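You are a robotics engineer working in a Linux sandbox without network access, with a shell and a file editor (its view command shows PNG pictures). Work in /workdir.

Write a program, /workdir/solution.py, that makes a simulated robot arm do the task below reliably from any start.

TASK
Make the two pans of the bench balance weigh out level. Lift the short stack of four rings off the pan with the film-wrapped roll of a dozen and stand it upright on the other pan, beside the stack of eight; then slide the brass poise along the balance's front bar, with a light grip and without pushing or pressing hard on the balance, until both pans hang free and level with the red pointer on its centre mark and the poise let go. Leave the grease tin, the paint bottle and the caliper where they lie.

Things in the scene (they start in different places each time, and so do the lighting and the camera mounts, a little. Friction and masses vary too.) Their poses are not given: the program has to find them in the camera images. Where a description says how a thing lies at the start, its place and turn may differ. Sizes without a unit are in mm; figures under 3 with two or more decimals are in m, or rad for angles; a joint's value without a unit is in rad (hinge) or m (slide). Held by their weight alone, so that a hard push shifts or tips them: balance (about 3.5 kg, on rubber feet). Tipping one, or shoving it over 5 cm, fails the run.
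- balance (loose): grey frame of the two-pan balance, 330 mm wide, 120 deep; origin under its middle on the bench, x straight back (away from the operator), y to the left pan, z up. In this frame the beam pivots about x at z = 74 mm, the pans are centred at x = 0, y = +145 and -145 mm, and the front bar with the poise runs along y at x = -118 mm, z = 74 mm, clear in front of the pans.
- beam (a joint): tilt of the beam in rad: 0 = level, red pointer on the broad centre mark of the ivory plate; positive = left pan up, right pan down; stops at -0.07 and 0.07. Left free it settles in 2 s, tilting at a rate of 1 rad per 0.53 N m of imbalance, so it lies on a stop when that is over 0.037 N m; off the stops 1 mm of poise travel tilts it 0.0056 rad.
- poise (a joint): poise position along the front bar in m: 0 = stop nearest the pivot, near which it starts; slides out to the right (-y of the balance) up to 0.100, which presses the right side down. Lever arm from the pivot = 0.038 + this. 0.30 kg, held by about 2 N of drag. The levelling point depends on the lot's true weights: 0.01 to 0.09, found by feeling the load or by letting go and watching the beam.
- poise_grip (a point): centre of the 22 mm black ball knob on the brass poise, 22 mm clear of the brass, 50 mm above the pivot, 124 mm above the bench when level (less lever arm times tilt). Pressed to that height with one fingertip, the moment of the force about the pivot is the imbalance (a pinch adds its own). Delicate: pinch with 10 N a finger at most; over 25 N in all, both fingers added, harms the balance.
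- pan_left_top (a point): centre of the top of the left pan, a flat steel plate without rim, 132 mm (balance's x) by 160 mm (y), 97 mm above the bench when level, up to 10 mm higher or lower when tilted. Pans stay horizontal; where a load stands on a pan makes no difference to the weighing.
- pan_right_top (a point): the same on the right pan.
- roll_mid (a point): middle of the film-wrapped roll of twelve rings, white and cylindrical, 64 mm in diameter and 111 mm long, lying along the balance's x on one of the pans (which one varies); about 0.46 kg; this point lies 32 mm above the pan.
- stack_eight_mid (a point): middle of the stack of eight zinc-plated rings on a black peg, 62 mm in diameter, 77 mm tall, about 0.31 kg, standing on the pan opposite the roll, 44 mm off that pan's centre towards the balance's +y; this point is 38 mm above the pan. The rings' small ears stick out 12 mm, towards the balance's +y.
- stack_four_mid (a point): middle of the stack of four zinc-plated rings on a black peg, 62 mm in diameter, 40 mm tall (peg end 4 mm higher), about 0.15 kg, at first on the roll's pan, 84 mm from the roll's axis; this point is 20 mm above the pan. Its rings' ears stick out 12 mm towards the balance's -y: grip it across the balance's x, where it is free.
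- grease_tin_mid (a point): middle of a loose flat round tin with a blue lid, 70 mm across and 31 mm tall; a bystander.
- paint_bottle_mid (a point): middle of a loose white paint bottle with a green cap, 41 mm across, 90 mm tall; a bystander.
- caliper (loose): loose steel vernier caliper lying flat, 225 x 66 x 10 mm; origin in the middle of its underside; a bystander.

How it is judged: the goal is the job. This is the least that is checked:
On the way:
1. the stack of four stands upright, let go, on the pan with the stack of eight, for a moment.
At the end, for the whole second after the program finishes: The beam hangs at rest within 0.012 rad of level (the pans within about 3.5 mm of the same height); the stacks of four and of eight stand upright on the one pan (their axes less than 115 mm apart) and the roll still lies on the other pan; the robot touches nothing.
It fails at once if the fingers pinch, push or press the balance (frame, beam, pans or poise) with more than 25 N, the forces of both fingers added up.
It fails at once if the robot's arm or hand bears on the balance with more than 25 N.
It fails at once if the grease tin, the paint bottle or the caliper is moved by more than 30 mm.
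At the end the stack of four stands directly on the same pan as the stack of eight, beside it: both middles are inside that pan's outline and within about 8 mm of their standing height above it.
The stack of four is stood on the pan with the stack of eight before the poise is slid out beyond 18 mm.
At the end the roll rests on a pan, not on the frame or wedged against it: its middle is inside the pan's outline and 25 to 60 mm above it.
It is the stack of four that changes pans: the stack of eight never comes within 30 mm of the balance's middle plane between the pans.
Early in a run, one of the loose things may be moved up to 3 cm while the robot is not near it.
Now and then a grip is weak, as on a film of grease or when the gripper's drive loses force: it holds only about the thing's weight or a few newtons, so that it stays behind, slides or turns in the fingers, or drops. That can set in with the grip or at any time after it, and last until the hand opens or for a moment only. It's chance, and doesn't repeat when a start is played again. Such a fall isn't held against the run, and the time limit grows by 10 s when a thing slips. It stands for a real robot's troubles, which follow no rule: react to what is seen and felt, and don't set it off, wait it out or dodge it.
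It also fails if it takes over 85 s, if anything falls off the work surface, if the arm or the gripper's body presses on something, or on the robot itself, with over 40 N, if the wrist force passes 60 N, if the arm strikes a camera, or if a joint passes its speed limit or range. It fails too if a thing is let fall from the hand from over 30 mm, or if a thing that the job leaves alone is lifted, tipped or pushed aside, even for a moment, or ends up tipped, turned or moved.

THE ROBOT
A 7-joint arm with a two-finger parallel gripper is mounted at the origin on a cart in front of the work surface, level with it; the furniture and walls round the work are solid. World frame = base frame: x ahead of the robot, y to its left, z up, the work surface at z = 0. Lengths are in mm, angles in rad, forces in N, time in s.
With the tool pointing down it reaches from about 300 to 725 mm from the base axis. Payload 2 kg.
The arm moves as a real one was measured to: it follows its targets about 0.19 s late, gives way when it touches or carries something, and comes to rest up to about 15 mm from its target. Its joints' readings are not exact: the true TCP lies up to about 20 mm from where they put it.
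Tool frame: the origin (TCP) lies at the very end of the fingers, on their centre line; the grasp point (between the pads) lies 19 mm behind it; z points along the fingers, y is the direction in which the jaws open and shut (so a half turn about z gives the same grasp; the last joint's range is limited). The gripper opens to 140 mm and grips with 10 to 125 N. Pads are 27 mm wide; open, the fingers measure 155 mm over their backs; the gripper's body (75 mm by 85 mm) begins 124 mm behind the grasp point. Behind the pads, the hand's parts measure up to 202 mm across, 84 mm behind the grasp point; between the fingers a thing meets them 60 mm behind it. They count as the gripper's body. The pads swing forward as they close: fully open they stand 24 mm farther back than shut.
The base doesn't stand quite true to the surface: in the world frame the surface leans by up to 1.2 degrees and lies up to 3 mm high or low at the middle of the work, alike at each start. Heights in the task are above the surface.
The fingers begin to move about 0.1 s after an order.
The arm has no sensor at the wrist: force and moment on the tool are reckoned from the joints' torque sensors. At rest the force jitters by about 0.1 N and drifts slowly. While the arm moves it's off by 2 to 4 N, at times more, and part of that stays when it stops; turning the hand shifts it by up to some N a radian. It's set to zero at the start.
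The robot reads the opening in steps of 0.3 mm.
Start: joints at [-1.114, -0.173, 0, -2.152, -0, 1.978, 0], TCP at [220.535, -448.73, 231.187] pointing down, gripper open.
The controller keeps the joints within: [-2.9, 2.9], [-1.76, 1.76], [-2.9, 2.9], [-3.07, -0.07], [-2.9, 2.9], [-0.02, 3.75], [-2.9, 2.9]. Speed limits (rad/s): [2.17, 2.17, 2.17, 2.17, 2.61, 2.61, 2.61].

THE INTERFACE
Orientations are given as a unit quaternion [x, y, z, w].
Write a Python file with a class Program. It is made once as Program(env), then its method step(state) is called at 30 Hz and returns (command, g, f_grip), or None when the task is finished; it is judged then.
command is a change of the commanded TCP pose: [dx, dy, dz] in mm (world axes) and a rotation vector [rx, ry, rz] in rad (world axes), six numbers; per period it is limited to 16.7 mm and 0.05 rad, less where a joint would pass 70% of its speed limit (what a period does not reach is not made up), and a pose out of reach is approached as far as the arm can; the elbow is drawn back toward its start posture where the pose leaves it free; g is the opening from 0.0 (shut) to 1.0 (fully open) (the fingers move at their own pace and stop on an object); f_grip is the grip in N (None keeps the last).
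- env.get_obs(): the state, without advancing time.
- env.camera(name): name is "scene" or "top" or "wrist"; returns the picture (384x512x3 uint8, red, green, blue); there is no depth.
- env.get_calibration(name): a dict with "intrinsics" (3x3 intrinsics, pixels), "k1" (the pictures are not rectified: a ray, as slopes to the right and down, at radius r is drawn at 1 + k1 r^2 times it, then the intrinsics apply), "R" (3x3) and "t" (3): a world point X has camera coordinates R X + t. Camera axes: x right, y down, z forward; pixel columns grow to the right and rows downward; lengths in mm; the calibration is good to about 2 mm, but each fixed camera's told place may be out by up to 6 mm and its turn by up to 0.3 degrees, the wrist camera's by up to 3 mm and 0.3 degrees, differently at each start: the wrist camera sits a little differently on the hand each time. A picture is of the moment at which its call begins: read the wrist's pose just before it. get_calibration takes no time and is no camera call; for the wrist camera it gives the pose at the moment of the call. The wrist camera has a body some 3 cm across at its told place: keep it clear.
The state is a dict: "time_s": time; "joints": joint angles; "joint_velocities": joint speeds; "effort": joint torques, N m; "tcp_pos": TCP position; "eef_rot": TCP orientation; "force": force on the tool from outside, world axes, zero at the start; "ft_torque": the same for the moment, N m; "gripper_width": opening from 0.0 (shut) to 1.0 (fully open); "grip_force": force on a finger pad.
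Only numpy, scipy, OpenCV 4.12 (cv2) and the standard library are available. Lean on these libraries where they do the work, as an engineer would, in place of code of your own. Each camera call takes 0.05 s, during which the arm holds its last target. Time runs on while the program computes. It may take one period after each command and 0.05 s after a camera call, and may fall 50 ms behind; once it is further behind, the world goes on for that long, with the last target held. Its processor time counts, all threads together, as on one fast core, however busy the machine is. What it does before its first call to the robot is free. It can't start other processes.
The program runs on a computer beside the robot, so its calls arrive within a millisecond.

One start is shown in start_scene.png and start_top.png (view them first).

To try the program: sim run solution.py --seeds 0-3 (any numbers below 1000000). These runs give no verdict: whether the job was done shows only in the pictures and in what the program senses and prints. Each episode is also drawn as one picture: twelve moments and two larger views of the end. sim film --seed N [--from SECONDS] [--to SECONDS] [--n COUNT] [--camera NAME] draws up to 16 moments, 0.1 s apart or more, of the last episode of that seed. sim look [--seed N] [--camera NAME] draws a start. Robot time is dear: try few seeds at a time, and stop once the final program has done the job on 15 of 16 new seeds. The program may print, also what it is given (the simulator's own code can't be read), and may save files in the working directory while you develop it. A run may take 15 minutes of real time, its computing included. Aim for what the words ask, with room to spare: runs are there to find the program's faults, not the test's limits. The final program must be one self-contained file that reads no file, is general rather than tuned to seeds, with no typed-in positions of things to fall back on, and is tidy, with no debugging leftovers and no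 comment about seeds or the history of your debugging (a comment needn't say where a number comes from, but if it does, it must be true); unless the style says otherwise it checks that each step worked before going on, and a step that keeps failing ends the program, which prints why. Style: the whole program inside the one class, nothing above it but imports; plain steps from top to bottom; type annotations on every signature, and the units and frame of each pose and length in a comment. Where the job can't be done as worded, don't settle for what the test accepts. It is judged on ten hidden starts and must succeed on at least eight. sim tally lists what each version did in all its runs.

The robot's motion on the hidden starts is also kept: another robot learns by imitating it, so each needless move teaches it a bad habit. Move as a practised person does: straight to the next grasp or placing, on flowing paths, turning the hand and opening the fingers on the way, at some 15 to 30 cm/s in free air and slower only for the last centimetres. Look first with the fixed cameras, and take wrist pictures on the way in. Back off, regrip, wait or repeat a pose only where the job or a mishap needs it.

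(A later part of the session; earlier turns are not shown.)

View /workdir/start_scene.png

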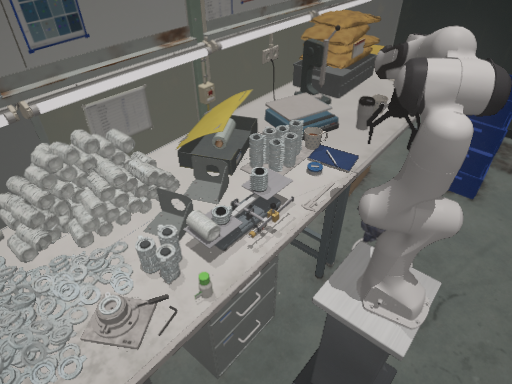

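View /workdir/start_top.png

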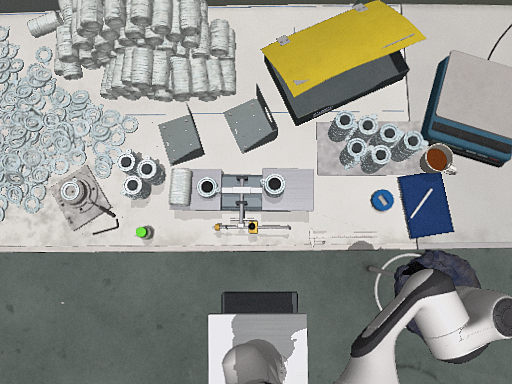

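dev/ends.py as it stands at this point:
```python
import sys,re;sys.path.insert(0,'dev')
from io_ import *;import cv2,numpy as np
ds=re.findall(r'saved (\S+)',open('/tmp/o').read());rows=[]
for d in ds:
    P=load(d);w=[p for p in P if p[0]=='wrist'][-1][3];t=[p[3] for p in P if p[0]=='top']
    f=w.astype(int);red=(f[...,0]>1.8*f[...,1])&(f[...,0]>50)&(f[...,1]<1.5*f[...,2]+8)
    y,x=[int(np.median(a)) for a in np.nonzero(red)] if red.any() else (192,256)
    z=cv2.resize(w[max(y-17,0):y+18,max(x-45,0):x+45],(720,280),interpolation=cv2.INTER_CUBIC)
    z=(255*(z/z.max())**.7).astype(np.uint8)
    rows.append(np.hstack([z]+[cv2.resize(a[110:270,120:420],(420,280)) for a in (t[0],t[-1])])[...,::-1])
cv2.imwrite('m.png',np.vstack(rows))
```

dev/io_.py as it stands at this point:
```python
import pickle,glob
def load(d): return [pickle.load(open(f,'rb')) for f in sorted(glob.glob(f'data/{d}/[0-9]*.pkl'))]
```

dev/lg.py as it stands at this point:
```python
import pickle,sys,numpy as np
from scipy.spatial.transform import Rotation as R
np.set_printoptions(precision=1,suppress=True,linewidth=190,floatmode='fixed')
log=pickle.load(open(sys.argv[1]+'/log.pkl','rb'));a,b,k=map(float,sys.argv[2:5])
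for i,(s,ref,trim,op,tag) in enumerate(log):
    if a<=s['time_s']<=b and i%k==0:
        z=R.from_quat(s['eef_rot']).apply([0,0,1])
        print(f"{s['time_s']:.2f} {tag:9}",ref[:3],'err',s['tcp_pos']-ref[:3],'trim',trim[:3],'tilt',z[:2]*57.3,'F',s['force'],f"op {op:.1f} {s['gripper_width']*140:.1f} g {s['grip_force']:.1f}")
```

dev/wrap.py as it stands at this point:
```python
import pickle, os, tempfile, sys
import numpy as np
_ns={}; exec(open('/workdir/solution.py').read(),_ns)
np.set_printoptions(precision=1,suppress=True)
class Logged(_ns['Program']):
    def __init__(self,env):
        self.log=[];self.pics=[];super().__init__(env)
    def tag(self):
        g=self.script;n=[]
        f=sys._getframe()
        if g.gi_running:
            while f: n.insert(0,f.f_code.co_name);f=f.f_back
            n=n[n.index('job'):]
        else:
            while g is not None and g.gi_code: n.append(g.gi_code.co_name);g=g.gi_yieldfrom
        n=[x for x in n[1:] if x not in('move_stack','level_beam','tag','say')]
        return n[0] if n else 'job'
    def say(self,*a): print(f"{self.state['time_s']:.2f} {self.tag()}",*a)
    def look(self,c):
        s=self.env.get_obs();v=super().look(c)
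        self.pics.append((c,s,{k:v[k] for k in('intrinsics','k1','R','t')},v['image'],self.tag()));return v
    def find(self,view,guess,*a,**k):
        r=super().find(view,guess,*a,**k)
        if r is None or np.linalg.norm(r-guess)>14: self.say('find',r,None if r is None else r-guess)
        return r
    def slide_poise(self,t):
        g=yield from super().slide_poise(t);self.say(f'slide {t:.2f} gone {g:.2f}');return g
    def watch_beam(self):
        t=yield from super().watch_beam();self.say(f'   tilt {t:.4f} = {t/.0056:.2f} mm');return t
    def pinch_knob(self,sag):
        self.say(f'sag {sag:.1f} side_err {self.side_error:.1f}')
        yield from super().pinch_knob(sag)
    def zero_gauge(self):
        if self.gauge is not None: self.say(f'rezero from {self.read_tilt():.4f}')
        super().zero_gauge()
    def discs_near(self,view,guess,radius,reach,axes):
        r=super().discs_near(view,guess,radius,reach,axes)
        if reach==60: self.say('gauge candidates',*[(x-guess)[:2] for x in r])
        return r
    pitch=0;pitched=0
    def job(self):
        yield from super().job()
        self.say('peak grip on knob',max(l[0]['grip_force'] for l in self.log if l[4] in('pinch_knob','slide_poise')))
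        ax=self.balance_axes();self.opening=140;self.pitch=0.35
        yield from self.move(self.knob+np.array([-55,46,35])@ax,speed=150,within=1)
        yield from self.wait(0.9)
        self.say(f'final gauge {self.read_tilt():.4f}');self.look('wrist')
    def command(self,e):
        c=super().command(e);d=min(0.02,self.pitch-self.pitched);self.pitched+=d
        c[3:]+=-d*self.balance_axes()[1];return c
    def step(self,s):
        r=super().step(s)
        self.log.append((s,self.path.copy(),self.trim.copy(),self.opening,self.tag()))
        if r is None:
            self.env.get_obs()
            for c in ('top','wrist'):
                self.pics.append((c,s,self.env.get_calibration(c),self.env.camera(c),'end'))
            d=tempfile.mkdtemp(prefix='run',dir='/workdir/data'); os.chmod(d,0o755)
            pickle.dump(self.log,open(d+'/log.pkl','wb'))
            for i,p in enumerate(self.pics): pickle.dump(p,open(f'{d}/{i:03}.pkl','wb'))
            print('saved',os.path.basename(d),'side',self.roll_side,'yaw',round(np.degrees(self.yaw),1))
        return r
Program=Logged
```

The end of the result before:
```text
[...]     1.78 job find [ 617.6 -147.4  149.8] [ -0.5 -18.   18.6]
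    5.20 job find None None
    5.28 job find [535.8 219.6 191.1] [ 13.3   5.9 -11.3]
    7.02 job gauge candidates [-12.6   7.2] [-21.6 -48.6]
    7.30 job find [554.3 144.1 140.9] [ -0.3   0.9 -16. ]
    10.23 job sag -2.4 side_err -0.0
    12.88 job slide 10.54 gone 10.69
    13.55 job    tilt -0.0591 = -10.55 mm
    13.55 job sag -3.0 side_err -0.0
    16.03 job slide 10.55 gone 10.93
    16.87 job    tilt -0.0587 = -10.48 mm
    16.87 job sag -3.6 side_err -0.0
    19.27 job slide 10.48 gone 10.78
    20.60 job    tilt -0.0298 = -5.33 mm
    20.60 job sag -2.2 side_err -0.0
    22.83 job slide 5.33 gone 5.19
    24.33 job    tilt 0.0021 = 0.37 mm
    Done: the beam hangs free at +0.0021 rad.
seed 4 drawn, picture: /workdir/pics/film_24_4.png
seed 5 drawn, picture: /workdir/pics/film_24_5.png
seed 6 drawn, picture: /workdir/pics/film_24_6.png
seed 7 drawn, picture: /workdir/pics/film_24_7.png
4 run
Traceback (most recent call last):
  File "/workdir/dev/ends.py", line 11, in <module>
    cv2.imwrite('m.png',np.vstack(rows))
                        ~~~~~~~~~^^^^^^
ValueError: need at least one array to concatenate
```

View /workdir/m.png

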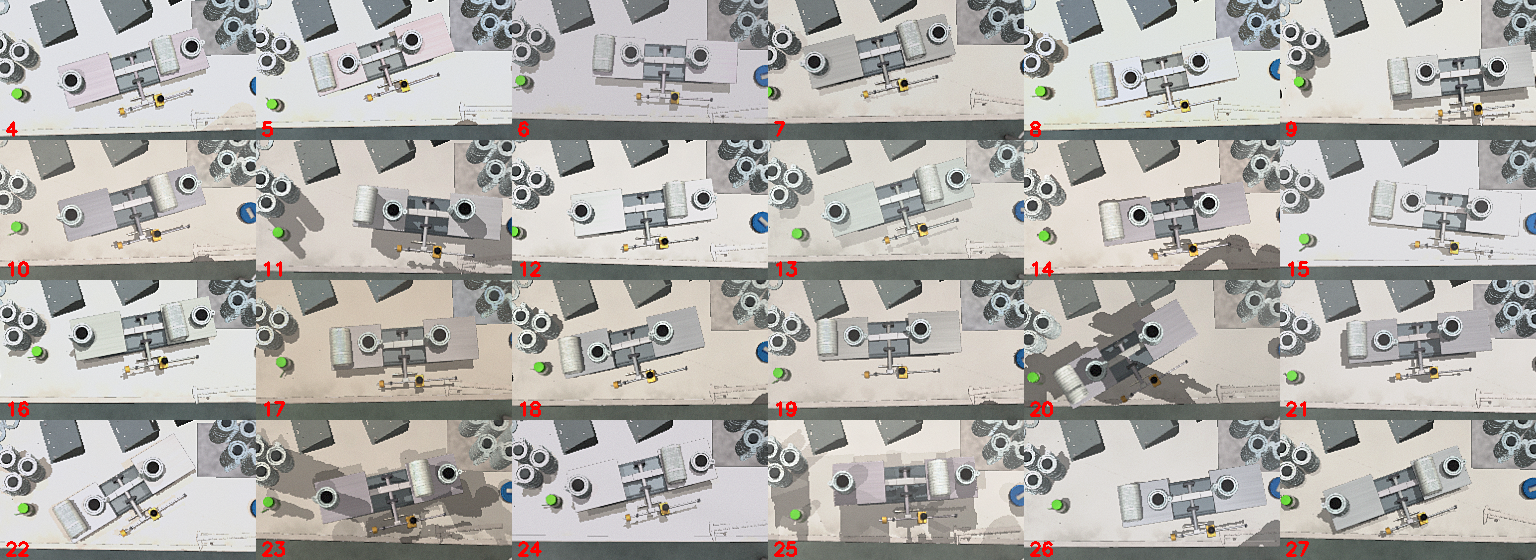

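```bash
cd /workdir; sed -i "s/not in('move_stack','level_beam','tag','say')/not in('job','move_stack','level_beam','tag','say')/" dev/wrap.py; (sim run dev/wrap.py --seeds 5; sim run dev/wrap.py --seeds 7) | tee /tmp/o; python3 dev/ends.py; cp m.png m1.png
cat > dev/crops.py <<'E'
import sys,re;sys.path.insert(0,'dev');sys.path.insert(0,'.')
from io_ import *;import cv2,numpy as np,solution
def view(q): return dict(q[2],image=q[3],eye=-q[2]['R'].T@q[2]['t'],brightness=q[3].max(2).astype(np.float32))
def setup(d):
    P=load(d);p=solution.Program.__new__(solution.Program);p.look=lambda n:view(P[0]);p.survey()
    S=[q for q in P if q[0]=='scene']
    z=S[0];p.look=lambda n:view(z);p.zero_gauge()
    ends=[q for q,n in zip(S,S[1:]+[None]) if q[4]=='watch_beam' and (n is None or n[4]!='watch_beam')]
    first=[q for q in S if q[4]=='job'][0]
    return p,P,S,[z,first]+ends
if __name__=='__main__':
  rows=[]
  for d in sys.argv[1:]:
    p,P,S,K=setup(d);x,y=p.project(view(K[0]),p.gauge[0].mean(0)).astype(int)
    r=[cv2.resize(q[3][y-14:y+14,x-16:x+16,::-1],None,fx=8,fy=8,interpolation=cv2.INTER_NEAREST) for q in (K+K[-1:]*6)[:6]]
    rows.append(np.hstack(r))
  cv2.imwrite('m.png',np.vstack(rows))
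E
python3 dev/crops.py $(grep -oP 'saved \K\S+' /tmp/o) runi8zn32_a runt_fgceco runpbk02jws
```

View /workdir/m.png

View /workdir/m1.png

```text
seed 5: ran (43.57 s, 0.15 s of it while the program computed)
  peaks (forces smoothed over 0.04 s; joint_speed as a share of its limit): {'wrist_N': 3.37, 'joint_speed': 0.44}
  printed:
    2.33 reach_for_four find [552.6 117.5 140.6] [ 11.4 -11.2   9.4]
    5.85 lower_four gauge candidates [7.2 1.8]
    10.38 pinch_knob sag -2.5 side_err 1.5
    13.08 slide_poise slide 11.31 gone 11.44
    13.67 watch_beam    tilt -0.0611 = -10.91 mm
    13.67 pinch_knob sag -3.1 side_err 1.5
    16.32 slide_poise slide 10.91 gone 11.04
    16.98 watch_beam    tilt -0.0634 = -11.31 mm
    16.98 pinch_knob sag -4.0 side_err 1.5
    19.63 slide_poise slide 11.31 gone 11.47
    20.38 watch_beam    tilt -0.0672 = -11.99 mm
    20.38 pinch_knob sag -5.0 side_err 1.5
    22.95 slide_poise slide 32.78 gone 32.72
    24.37 watch_beam    tilt 0.0454 = 8.11 mm
    24.37 pinch_knob sag 4.8 side_err 1.5
    27.75 slide_poise slide -8.11 gone -8.34
    29.25 watch_beam    tilt -0.0057 = -1.02 mm
    29.25 pinch_knob sag -0.6 side_err 1.5
    31.32 slide_poise slide 1.02 gone 1.10
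    32.32 watch_beam    tilt 0.0094 = 1.67 mm
    32.32 pinch_knob sag 0.9 side_err 1.5
    35.05 slide_poise slide -1.67 gone -1.59
    35.63 watch_beam    tilt -0.0062 = -1.11 mm
    35.63 pinch_knob sag -0.6 side_err 1.5
    37.62 slide_poise slide 1.11 gone 0.99
    38.95 watch_beam    tilt 0.0053 = 0.94 mm
    38.95 pinch_knob sag 0.5 side_err 1.5
    40.93 slide_poise slide -0.94 gone -1.21
    42.02 watch_beam    tilt -0.0068 = -1.21 mm
    Stopped: the beam will not come level; it hangs at -0.007 rad
    saved runegstqwxx side 1 yaw 17.1
seed 5 drawn, picture: /workdir/pics/film_25_5.png
1 run
seed 7: ran (11.08 s)
  peaks (forces smoothed over 0.04 s; joint_speed as a share of its limit): {'wrist_N': 3.09, 'joint_speed': 0.55}
  printed:
    1.78 reach_for_four find [ 617.6 -147.4  149.8] [ -0.5 -18.   18.6]
    5.20 carry_four find None None
    5.28 carry_four find [535.8 219.6 191. ] [ 13.3   5.9 -11.4]
    6.52 lower_four gauge candidates [ 5.4 -5.4] [ -7.2 -59.4]
    Stopped: the scene camera has lost sight of the stack of eight
    saved runsgpgda_9 side -1 yaw 12.9
seed 7 drawn, picture: /workdir/pics/film_26_7.png
1 run
Traceback (most recent call last):
  File "/workdir/dev/crops.py", line 14, in <module>
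    p,P,S,K=setup(d);x,y=p.project(view(K[0]),p.gauge[0].mean(0)).astype(int)
            ~~~~~^^^
  File "/workdir/dev/crops.py", line 9, in setup
    first=[q for q in S if q[4]=='job'][0]
          ~~~~~~~~~~~~~~~~~~~~~~~~~~~~~^^^
IndexError: list index out of range
```

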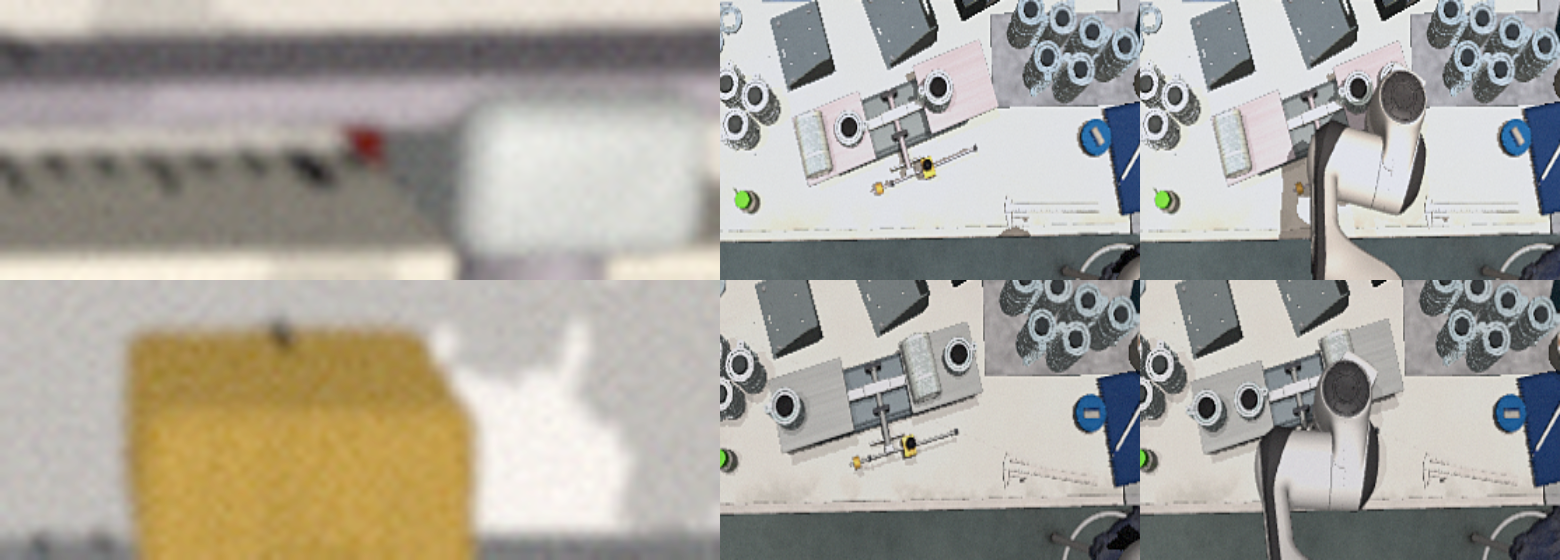

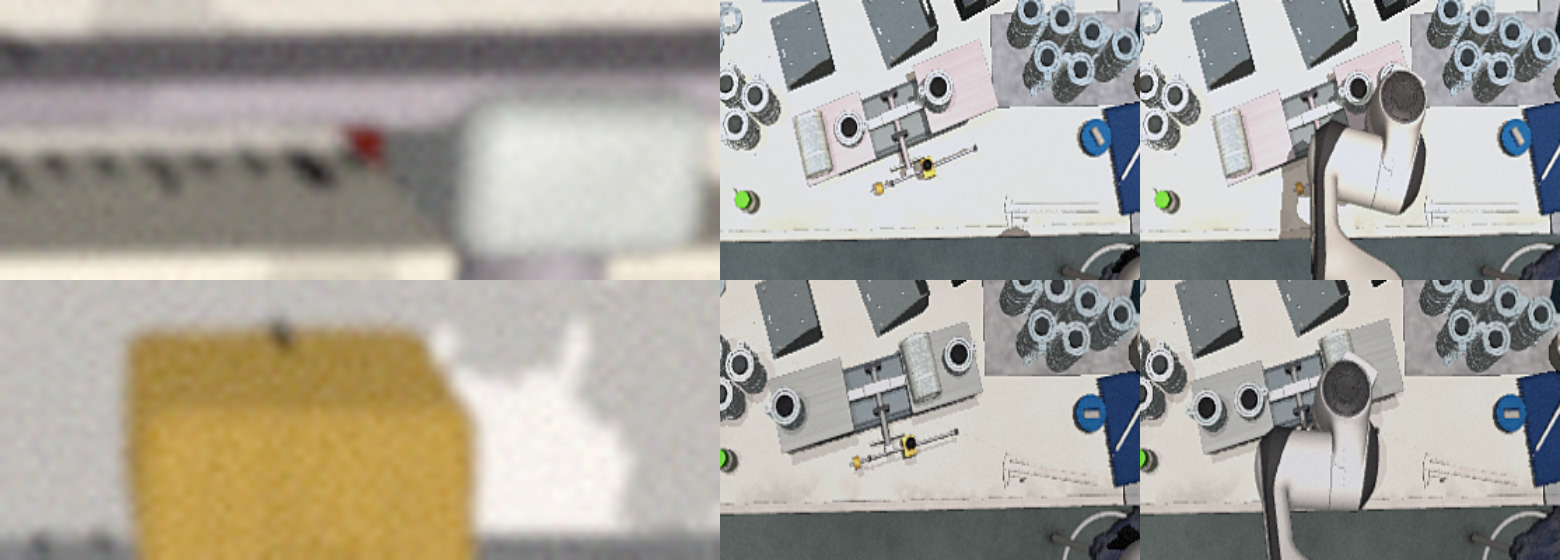

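```bash
cd /workdir; sed -i "s/q\[4\]=='job'/q[4]!='lower_four'/" dev/crops.py; python3 dev/crops.py runegstqwxx runsgpgda_9 runi8zn32_a runt_fgceco runpbk02jws; python3 dev/lg.py data/runsgpgda_9 5.3 7.2 1;  python3 dev/lg.py data/runegstqwxx 29.2 35.5 1 | awk 'NR%2'
```

View /workdir/m.png

```text
5.37 lower_four [546.3 131.6 219.7] err [ -4.5 -10.5  17.5] trim [0.2 2.7 4.6] tilt [-1.5 -0.9] F [-0.9 -0.2 -1.6] op 50.0 59.7 g 36.1
5.40 lower_four [547.1 131.9 214.1] err [-5.9 -9.1 23.0] trim [0.4 2.8 4.6] tilt [-1.5 -1.0] F [-0.3 -0.1 -1.5] op 50.0 59.7 g 36.1
5.43 lower_four [547.9 132.3 208.5] err [-7.1 -8.2 28.4] trim [0.6 2.9 4.7] tilt [-1.5 -1.0] F [-0.1 -0.4 -1.0] op 50.0 59.7 g 36.1
5.47 lower_four [548.7 132.6 202.9] err [-7.7 -7.6 33.3] trim [0.7 2.9 4.7] tilt [-1.4 -0.9] F [-0.1 -0.4  0.1] op 50.0 59.7 g 36.1
5.50 lower_four [549.6 133.0 197.3] err [-7.9 -7.0 37.3] trim [0.7 3.0 4.7] tilt [-1.2 -0.9] F [-0.6 -0.2 -0.2] op 50.0 59.7 g 36.1
5.53 lower_four [550.4 133.3 191.7] err [-8.1 -6.6 40.3] trim [0.8 3.1 4.7] tilt [-1.1 -0.9] F [-0.3  0.4  0.4] op 50.0 59.7 g 36.1
5.57 lower_four [551.2 133.7 186.1] err [-8.4 -6.1 42.3] trim [0.9 3.2 4.7] tilt [-0.9 -0.8] F [-0.8  0.3  0.2] op 50.0 59.7 g 36.1
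5.60 lower_four [552.0 134.0 180.5] err [-8.8 -5.7 43.5] trim [1.1 3.4 4.6] tilt [-0.9 -0.7] F [-1.2 -0.4 -0.1] op 50.0 59.7 g 36.1
5.63 lower_four [552.8 134.4 174.9] err [-9.3 -5.2 44.1] trim [1.3 3.6 4.5] tilt [-0.9 -0.7] F [-0.2 -0.7 -0.5] op 50.0 59.7 g 36.1
5.67 lower_four [553.6 134.7 169.4] err [-9.8 -4.8 44.0] trim [1.5 3.7 4.4] tilt [-0.9 -0.6] F [ 0.4 -1.2 -0.3] op 50.0 59.7 g 36.1
5.70 lower_four [554.3 135.0 164.4] err [-10.2  -4.3  43.0] trim [1.8 3.8 4.3] tilt [-0.9 -0.5] F [ 0.6 -0.4 -0.1] op 50.0 59.7 g 36.1
5.73 lower_four [554.9 135.3 160.0] err [-10.4  -3.8  41.2] trim [2.0 3.9 4.2] tilt [-1.0 -0.4] F [ 0.5 -0.4  0.6] op 50.0 59.7 g 36.1
5.77 lower_four [555.5 135.5 156.0] err [-10.4  -3.2  38.8] trim [2.3 3.9 4.2] tilt [-1.0 -0.3] F [0.1 0.3 0.0] op 50.0 59.7 g 36.1
5.80 lower_four [555.6 136.0 153.0] err [-9.9 -2.9 35.4] trim [2.6 3.9 4.1] tilt [-1.1 -0.2] F [ 0.2  0.2 -0.8] op 50.0 59.7 g 36.1
5.88 lower_four [555.6 137.4 145.6] err [-8.3 -2.2 27.4] trim [3.9 3.7 3.8] tilt [-1.3  0.1] F [ 1.1  0.1 -1.7] op 50.0 59.7 g 36.0
5.92 lower_four [555.6 137.9 142.6] err [-7.8 -2.0 24.9] trim [4.3 3.6 3.8] tilt [-1.4  0.2] F [ 0.4  0.5 -1.4] op 50.0 59.7 g 36.0
5.95 lower_four [555.6 138.4 140.1] err [-7.4 -1.9 22.6] trim [4.7 3.5 3.7] tilt [-1.5  0.2] F [-0.4 -0.7 -1.9] op 50.0 59.7 g 36.0
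5.98 lower_four [555.6 138.7 138.5] err [-7.0 -1.6 20.0] trim [5.1 3.4 3.7] tilt [-1.6  0.3] F [ 0.0 -1.0 -1.0] op 50.0 59.7 g 36.0
6.02 lower_four [555.6 138.9 137.4] err [-6.2 -1.3 17.3] trim [5.5 3.3 3.7] tilt [-1.6  0.4] F [ 0.0 -0.7 -0.5] op 50.0 59.7 g 36.0
6.05 lower_four [555.6 138.9 136.0] err [-5.4 -0.7 15.1] trim [5.5 3.3 3.7] tilt [-1.6  0.4] F [-0.1 -1.0 -0.7] op 50.0 59.7 g 36.0
6.08 lower_four [555.6 138.9 134.7] err [-4.8 -0.2 13.1] trim [5.5 3.3 3.7] tilt [-1.6  0.4] F [-0.1 -0.4 -0.9] op 50.0 59.7 g 36.0
6.12 lower_four [555.6 138.9 133.4] err [-4.2  0.3 11.5] trim [5.5 3.3 3.7] tilt [-1.6  0.5] F [ 0.1 -0.8 -1.0] op 50.0 59.7 g 36.0
6.15 lower_four [555.6 138.9 132.0] err [-3.8  0.7 10.2] trim [5.5 3.3 3.7] tilt [-1.6  0.5] F [ 0.0 -0.2 -1.3] op 50.0 59.7 g 36.0
6.18 lower_four [555.6 138.9 130.7] err [-3.4  1.1  9.3] trim [5.5 3.3 3.7] tilt [-1.6  0.5] F [ 0.1  0.4 -1.7] op 50.0 59.7 g 36.0
6.22 lower_four [555.6 138.9 129.4] err [-3.1  1.4  8.7] trim [5.5 3.3 3.7] tilt [-1.7  0.5] F [ 0.1  0.2 -1.5] op 50.0 59.7 g 36.0
6.25 lower_four [555.6 138.9 128.0] err [-2.9  1.7  8.4] trim [5.5 3.3 3.7] tilt [-1.7  0.5] F [ 0.1 -0.2 -1.1] op 50.0 59.7 g 36.0
6.28 lower_four [555.6 138.9 126.7] err [-2.7  1.9  8.4] trim [5.5 3.3 3.7] tilt [-1.6  0.5] F [-0.2 -0.3 -0.7] op 50.0 59.7 g 36.0
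6.32 lower_four [555.6 138.9 125.4] err [-2.5  2.0  8.5] trim [5.5 3.3 3.7] tilt [-1.6  0.5] F [-0.1  0.1 -0.4] op 50.0 59.7 g 36.0
6.35 lower_four [555.6 139.0 124.0] err [-2.3  2.1  8.8] trim [5.5 3.3 3.7] tilt [-1.6  0.5] F [-0.1 -0.2 -0.2] op 50.0 59.7 g 36.0
6.38 lower_four [555.6 139.0 122.7] err [-2.2  2.1  9.2] trim [5.5 3.3 3.7] tilt [-1.6  0.5] F [-0.6  0.0 -0.1] op 50.0 59.7 g 36.0
6.42 lower_four [555.6 139.0 121.3] err [-2.2  2.1  9.6] trim [5.5 3.3 3.7] tilt [-1.6  0.5] F [-0.4 -0.1  0.2] op 50.0 59.7 g 36.0
6.45 lower_four [555.6 139.0 120.0] err [-2.1  2.1 10.0] trim [5.5 3.3 3.7] tilt [-1.6  0.5] F [-0.1 -0.2  0.4] op 50.0 59.7 g 36.0
6.48 lower_four [555.6 139.0 118.7] err [-2.1  2.1 10.4] trim [5.5 3.3 3.7] tilt [-1.5  0.5] F [-0.2 -0.2  0.5] op 50.0 59.7 g 36.0
6.52 let_go_of_four [553.6 141.0 128.1] err [0.0 0.0 0.0] trim [5.5 3.3 3.7] tilt [-1.5  0.5] F [-0.5 -0.6  2.4] op 90.0 59.7 g 36.4
6.60 let_go_of_four [553.6 141.0 128.1] err [ 0.2 -0.1 -2.2] trim [5.5 3.3 3.7] tilt [-1.4  0.5] F [ 0.3 -0.4  1.5] op 90.0 59.7 g 36.1
6.63 let_go_of_four [553.6 141.0 128.1] err [ 0.2 -0.1 -3.1] trim [5.5 3.3 3.7] tilt [-1.4  0.5] F [ 0.7 -0.3  1.6] op 90.0 59.7 g 36.1
6.67 let_go_of_four [553.6 141.0 128.1] err [ 0.1 -0.0 -3.8] trim [5.5 3.3 3.7] tilt [-1.4  0.4] F [ 1.4 -0.2  0.2] op 90.0 59.7 g 36.0
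6.70 let_go_of_four [553.6 141.0 128.1] err [-0.1  0.1 -4.0] trim [5.5 3.3 3.7] tilt [-1.5  0.4] F [ 1.0 -0.2  1.4] op 90.0 65.7 g 0.0
6.73 let_go_of_four [553.6 141.0 128.1] err [-0.1  0.4 -3.9] trim [5.5 3.3 3.7] tilt [-1.4  0.4] F [ 0.8 -0.3  2.0] op 90.0 73.8 g 0.0
6.77 let_go_of_four [553.6 141.0 128.1] err [-0.0  0.8 -3.6] trim [5.5 3.3 3.7] tilt [-1.4  0.4] F [ 0.7 -0.1  1.9] op 90.0 81.9 g 0.0
6.80 reach_for_knob [553.6 141.0 129.1] err [ 0.0  1.1 -4.3] trim [5.5 3.1 4.1] tilt [-1.4  0.4] F [ 0.8 -0.3  1.7] op 90.0 88.8 g 0.0
6.88 reach_for_knob [553.6 141.0 137.9] err [  0.0   1.8 -12.5] trim [5.5 2.6 4.9] tilt [-1.3  0.4] F [ 1.1 -0.4  1.5] op 90.0 90.0 g 0.0
6.92 reach_for_knob [553.6 141.0 142.4] err [  0.1   2.0 -16.9] trim [5.5 2.4 5.0] tilt [-1.3  0.4] F [ 1.0 -0.3  1.5] op 90.0 90.0 g 0.0
6.95 reach_for_knob [553.6 141.0 147.9] err [  0.1   2.1 -22.2] trim [5.5 2.3 5.0] tilt [-1.3  0.3] F [ 0.8 -0.5  1.4] op 90.0 90.0 g 0.0
6.98 reach_for_knob [553.6 141.0 154.4] err [  0.3   2.2 -28.4] trim [5.4 2.2 5.1] tilt [-1.2  0.3] F [ 0.5 -0.6  0.4] op 90.0 90.0 g 0.0
7.02 reach_for_knob [553.6 141.0 161.7] err [  1.0   2.3 -34.8] trim [5.4 2.1 5.1] tilt [-1.1  0.3] F [ 0.3 -0.5 -0.2] op 90.0 90.0 g 0.0
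7.05 reach_for_knob [553.6 141.0 169.0] err [  2.2   2.3 -40.3] trim [5.2 2.0 5.1] tilt [-0.9  0.4] F [ 0.3 -0.4 -0.7] op 90.0 90.0 g 0.0
7.08 reach_for_knob [553.6 141.0 175.8] err [  3.6   2.3 -44.5] trim [5.0 1.9 5.1] tilt [-0.7  0.4] F [ 0.7 -0.6 -0.9] op 90.0 90.0 g 0.0
7.12 reach_for_knob [553.6 141.0 182.0] err [  4.8   2.2 -47.3] trim [4.8 1.8 5.1] tilt [-0.6  0.4] F [ 0.9 -0.9 -0.8] op 90.0 90.0 g 0.0
7.15 reach_for_knob [553.6 141.0 187.8] err [  5.7   1.9 -48.7] trim [4.5 1.7 5.2] tilt [-0.5  0.3] F [ 0.3 -0.2 -1.0] op 90.0 90.0 g 0.0
7.18 reach_for_knob [553.4 140.5 193.0] err [  6.6   1.9 -48.6] trim [4.2 1.7 5.2] tilt [-0.4  0.3] F [ 0.4  0.2 -1.1] op 90.0 90.0 g 0.0
29.25 pinch_knob [ 500.6 -111.7  114.8] err [-0.5 -0.5  0.5] trim [ 0.2  0.3 -0.9] tilt [ 0.0 -0.1] F [-0.6 -2.6  0.2] op 29.0 44.1 g 0.0
29.42 pinch_knob [ 500.3 -111.6  114.7] err [-0.3 -0.6  0.5] trim [ 0.2  0.3 -0.9] tilt [ 0.0 -0.1] F [-0.7 -2.6  0.2] op 27.0 44.1 g 0.0
29.48 pinch_knob [ 500.3 -111.6  114.7] err [-0.3 -0.6  0.5] trim [ 0.2  0.3 -0.9] tilt [ 0.0 -0.1] F [-0.8 -2.6  0.3] op 25.0 38.1 g 0.0
29.55 pinch_knob [ 500.3 -111.6  114.7] err [-0.3 -0.6  0.5] trim [ 0.2  0.3 -0.9] tilt [ 0.0 -0.1] F [-0.7 -2.7  0.2] op 23.0 27.3 g 0.0
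29.62 pinch_knob [ 500.3 -111.6  114.7] err [-0.4 -0.6  0.4] trim [ 0.2  0.3 -0.9] tilt [-0.0 -0.1] F [-0.8 -2.7  0.3] op 21.9 25.2 g 0.0
29.68 pinch_knob [ 500.3 -111.6  114.7] err [-0.5 -0.5  0.3] trim [ 0.2  0.3 -0.9] tilt [-0.0 -0.1] F [-0.6 -1.3  0.0] op 21.7 23.1 g 0.7
29.75 pinch_knob [ 500.3 -111.6  114.7] err [-0.7 -0.2 -0.1] trim [ 0.2  0.3 -0.9] tilt [-0.1 -0.1] F [-1.4 -2.3  0.2] op 21.5 21.9 g 0.2
29.82 pinch_knob [ 500.3 -111.6  114.7] err [-0.8 -0.2 -0.3] trim [ 0.2  0.3 -0.9] tilt [-0.1 -0.1] F [-0.6 -3.0  0.5] op 21.3 21.6 g 0.6
29.88 pinch_knob [ 500.3 -111.6  114.7] err [-0.8 -0.2 -0.3] trim [ 0.2  0.3 -0.9] tilt [-0.1 -0.1] F [-0.8 -3.0  0.8] op 21.1 21.6 g 1.5
29.95 slide_poise [ 500.6 -112.5  114.7] err [-1.1  0.8 -0.3] trim [ 0.2  0.3 -0.9] tilt [-0.1 -0.1] F [-0.8 -3.1  0.8] op 21.0 21.3 g 2.5
30.07 slide_poise [ 501.7 -116.0  114.7] err [-2.2  4.3 -0.3] trim [ 0.2  0.3 -0.9] tilt [-0.1 -0.1] F [-0.7 -3.2  0.9] op 21.0 21.3 g 4.4
30.23 slide_poise [ 502.0 -117.1  114.7] err [-2.6  5.2 -0.4] trim [ 0.2  0.3 -0.9] tilt [-0.1 -0.1] F [ 0.1 -1.7  0.3] op 21.0 21.3 g 4.4
30.40 slide_poise [ 502.3 -118.3  114.7] err [-2.9  6.3 -0.4] trim [ 0.2  0.3 -0.9] tilt [-0.1 -0.1] F [ 0.3 -1.4  0.2] op 21.0 21.3 g 4.4
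30.57 slide_poise [ 502.7 -119.4  114.7] err [-3.3  7.3 -0.4] trim [ 0.2  0.3 -0.9] tilt [-0.1 -0.1] F [ 0.7 -0.9  0.2] op 21.0 21.3 g 4.4
30.73 slide_poise [ 503.0 -120.5  114.7] err [-3.6  8.3 -0.7] trim [ 0.2  0.3 -0.9] tilt [-0.1 -0.1] F [ 0.4 -0.4  0.1] op 21.0 21.3 g 4.4
30.90 slide_poise [ 503.4 -121.6  114.7] err [-3.8  9.1 -1.0] trim [ 0.2  0.3 -0.9] tilt [-0.2 -0.0] F [ 0.4 -0.3 -0.1] op 21.0 21.3 g 4.4
31.07 slide_poise [ 499.8 -113.3  114.7] err [ 0.0  0.0 -1.2] trim [ 0.2  0.3 -0.9] tilt [-0.2 -0.0] F [ 0.5  0.0 -0.2] op 44.0 21.3 g 4.4
31.18 slide_poise [ 499.8 -113.3  114.7] err [ 0.2 -0.7 -1.2] trim [ 0.2  0.3 -0.9] tilt [-0.2 -0.0] F [ 0.2  0.1 -0.3] op 44.0 21.3 g 4.4
31.25 slide_poise [ 499.8 -113.3  114.7] err [ 0.2 -0.8 -1.2] trim [ 0.2  0.3 -0.9] tilt [-0.2 -0.0] F [-1.4 -2.3  0.4] op 44.0 27.0 g 0.0
31.32 watch_beam [ 499.8 -113.3  114.7] err [ 0.2 -0.8 -1.2] trim [ 0.3  0.1 -0.7] tilt [-0.2 -0.0] F [-1.4 -2.4  0.4] op 44.0 42.6 g 0.0
31.48 watch_beam [ 499.8 -113.3  114.7] err [ 0.2 -0.8 -1.3] trim [ 0.2  0.7 -0.1] tilt [-0.2 -0.0] F [-1.3 -2.4  0.3] op 44.0 44.1 g 0.0
31.65 watch_beam [ 499.8 -113.3  114.7] err [ 0.2 -0.8 -1.3] trim [0.1 0.9 0.3] tilt [-0.2 -0.0] F [-1.4 -2.6  0.3] op 44.0 44.1 g 0.0
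31.82 watch_beam [ 499.8 -113.3  114.7] err [ 0.2 -0.8 -1.3] trim [0.0 1.2 0.8] tilt [-0.2 -0.0] F [-1.3 -2.7  0.3] op 44.0 44.1 g 0.0
31.98 watch_beam [ 499.8 -113.3  114.7] err [ 0.2 -0.8 -1.2] trim [-0.0  1.5  1.3] tilt [-0.2 -0.0] F [-1.4 -2.7  0.2] op 44.0 44.1 g 0.0
32.15 watch_beam [ 499.8 -113.3  114.7] err [ 0.2 -0.8 -1.2] trim [-0.1  1.8  1.8] tilt [-0.2 -0.0] F [-1.4 -2.6  0.3] op 44.0 44.1 g 0.0
32.32 pinch_knob [ 500.6 -114.0  115.7] err [-0.6 -0.1 -2.2] trim [-0.2  2.2  2.2] tilt [-0.2 -0.0] F [-1.4 -2.7  0.3] op 30.0 44.1 g 0.0
32.48 pinch_knob [ 500.7 -114.1  115.8] err [-0.8  0.0 -2.4] trim [-0.2  2.4  2.7] tilt [-0.2 -0.0] F [-1.4 -2.7  0.3] op 30.0 44.1 g 0.0
32.55 pinch_knob [ 500.7 -114.1  115.8] err [-0.8  0.0 -2.4] trim [-0.2  2.5  2.9] tilt [-0.2 -0.0] F [-1.4 -2.6  0.3] op 30.0 38.1 g 0.0
32.62 pinch_knob [ 500.7 -114.1  115.8] err [-0.8  0.0 -2.4] trim [-0.1  2.5  3.2] tilt [-0.2 -0.0] F [-1.5 -2.7  0.4] op 30.0 30.0 g 0.0
32.68 pinch_knob [ 500.7 -114.1  115.8] err [-0.8  0.0 -2.4] trim [0.1 2.4 3.6] tilt [-0.2 -0.0] F [-1.4 -2.7  0.3] op 30.0 30.0 g 0.0
32.75 pinch_knob [ 500.7 -114.1  115.8] err [-0.8  0.0 -2.4] trim [0.2 2.5 4.0] tilt [-0.2 -0.0] F [-1.5 -2.7  0.4] op 30.0 30.0 g 0.0
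32.82 pinch_knob [ 500.7 -114.1  115.8] err [-0.8  0.0 -2.4] trim [0.3 2.5 4.4] tilt [-0.2 -0.0] F [-1.4 -2.7  0.2] op 30.0 30.0 g 0.0
32.88 pinch_knob [ 500.7 -114.1  115.8] err [-0.8  0.0 -2.4] trim [0.4 2.5 4.7] tilt [-0.2 -0.0] F [-1.5 -2.7  0.2] op 30.0 30.0 g 0.0
32.95 pinch_knob [ 500.7 -114.1  115.8] err [-0.6  0.1 -2.3] trim [0.4 2.5 4.7] tilt [-0.1 -0.1] F [-1.4 -2.7  0.1] op 28.0 30.0 g 0.0
33.02 pinch_knob [ 500.7 -114.1  115.8] err [-0.4  0.1 -2.2] trim [0.4 2.5 4.7] tilt [-0.1 -0.1] F [-1.4 -2.6  0.2] op 26.0 30.0 g 0.0
33.08 pinch_knob [ 500.7 -114.1  115.8] err [-0.2  0.1 -2.0] trim [0.4 2.5 4.7] tilt [-0.1 -0.1] F [-1.2 -2.7  0.2] op 24.0 28.2 g 0.0
33.15 pinch_knob [ 500.7 -114.1  115.8] err [-0.0  0.1 -1.9] trim [0.4 2.5 4.7] tilt [-0.1 -0.1] F [-1.2 -2.7  0.1] op 22.0 26.1 g 0.0
33.22 pinch_knob [ 500.7 -114.1  115.8] err [ 0.1  0.1 -1.8] trim [0.4 2.5 4.7] tilt [-0.1 -0.1] F [-1.0 -2.8  0.1] op 21.8 24.0 g 0.0
33.28 pinch_knob [ 500.7 -114.1  115.8] err [ 0.1  0.3 -1.8] trim [0.4 2.5 4.7] tilt [-0.1 -0.1] F [-1.3 -1.9 -0.6] op 21.6 22.2 g 0.6
33.35 pinch_knob [ 500.7 -114.1  115.8] err [ 0.3  0.6 -1.7] trim [0.4 2.5 4.7] tilt [-0.1 -0.1] F [-0.9 -3.1 -0.5] op 21.4 21.9 g 0.4
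33.42 pinch_knob [ 500.7 -114.1  115.8] err [ 0.3  0.6 -1.7] trim [0.4 2.5 4.7] tilt [-0.1 -0.1] F [-1.4 -3.0 -0.2] op 21.2 21.6 g 1.0
33.48 pinch_knob [ 500.7 -114.1  115.8] err [ 0.3  0.6 -1.7] trim [0.4 2.5 4.7] tilt [-0.1 -0.1] F [-1.4 -3.1  0.0] op 21.0 21.6 g 2.0
33.60 slide_poise [ 499.4 -109.9  115.8] err [ 1.5 -3.5 -1.7] trim [0.4 2.5 4.7] tilt [-0.1 -0.1] F [-1.4 -3.1  0.0] op 21.0 21.3 g 4.2
33.72 slide_poise [ 499.2 -109.1  115.8] err [ 1.8 -4.4 -1.6] trim [0.4 2.5 4.7] tilt [-0.1 -0.1] F [-1.7 -3.8  0.0] op 21.0 21.3 g 4.4
33.88 slide_poise [ 498.8 -108.0  115.8] err [ 2.3 -5.3 -1.4] trim [0.4 2.5 4.7] tilt [-0.0 -0.1] F [-2.5 -4.2  0.2] op 21.0 21.3 g 4.4
34.05 slide_poise [ 498.5 -106.8  115.8] err [ 2.6 -6.4 -1.3] trim [0.4 2.5 4.7] tilt [-0.0 -0.1] F [-2.5 -4.5  0.5] op 21.0 21.3 g 4.4
34.22 slide_poise [ 498.2 -105.7  115.8] err [ 2.9 -7.3 -1.0] trim [0.4 2.5 4.7] tilt [-0.0 -0.1] F [-2.4 -4.8  0.5] op 21.0 21.3 g 4.4
34.38 slide_poise [ 497.8 -104.6  115.8] err [ 3.2 -8.3 -0.7] trim [0.4 2.5 4.7] tilt [-0.0 -0.1] F [-2.4 -5.2  0.5] op 21.0 21.3 g 4.4
34.55 slide_poise [ 497.5 -103.5  115.8] err [ 3.5 -9.1 -0.5] trim [0.4 2.5 4.7] tilt [-0.0 -0.1] F [-2.3 -5.4  0.4] op 21.0 21.3 g 4.4
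34.72 slide_poise [ 497.1 -102.4  115.8] err [ 3.6 -9.4 -0.4] trim [0.4 2.5 4.7] tilt [-0.0 -0.1] F [-2.4 -5.2  0.2] op 21.0 21.3 g 4.4
34.88 slide_poise [ 500.5 -111.3  115.8] err [-0.2  0.5 -0.3] trim [0.4 2.5 4.7] tilt [-0.0 -0.1] F [-2.2 -5.4  0.5] op 44.0 21.3 g 4.4
34.95 slide_poise [ 500.5 -111.3  115.8] err [-0.2  0.7 -0.3] trim [0.4 2.5 4.7] tilt [-0.0 -0.1] F [-2.2 -4.6  0.5] op 44.0 21.3 g 4.4
35.02 slide_poise [ 500.5 -111.3  115.8] err [-0.2  0.7 -0.2] trim [0.4 2.5 4.7] tilt [-0.0 -0.1] F [-0.5 -2.3 -0.1] op 44.0 35.1 g 0.0
35.13 watch_beam [ 500.5 -111.3  115.8] err [-0.2  0.7 -0.2] trim [0.4 2.3 4.8] tilt [-0.0 -0.1] F [-0.6 -2.8 -0.1] op 44.0 44.1 g 0.0
35.30 watch_beam [ 500.5 -111.3  115.8] err [-0.2  0.7 -0.2] trim [0.5 2.0 4.9] tilt [-0.0 -0.1] F [-0.5 -2.7 -0.2] op 44.0 44.1 g 0.0
35.47 watch_beam [ 500.5 -111.3  115.8] err [-0.2  0.7 -0.2] trim [0.5 1.8 5.0] tilt [-0.0 -0.1] F [-0.6 -2.5 -0.1] op 44.0 44.1 g 0.0
```

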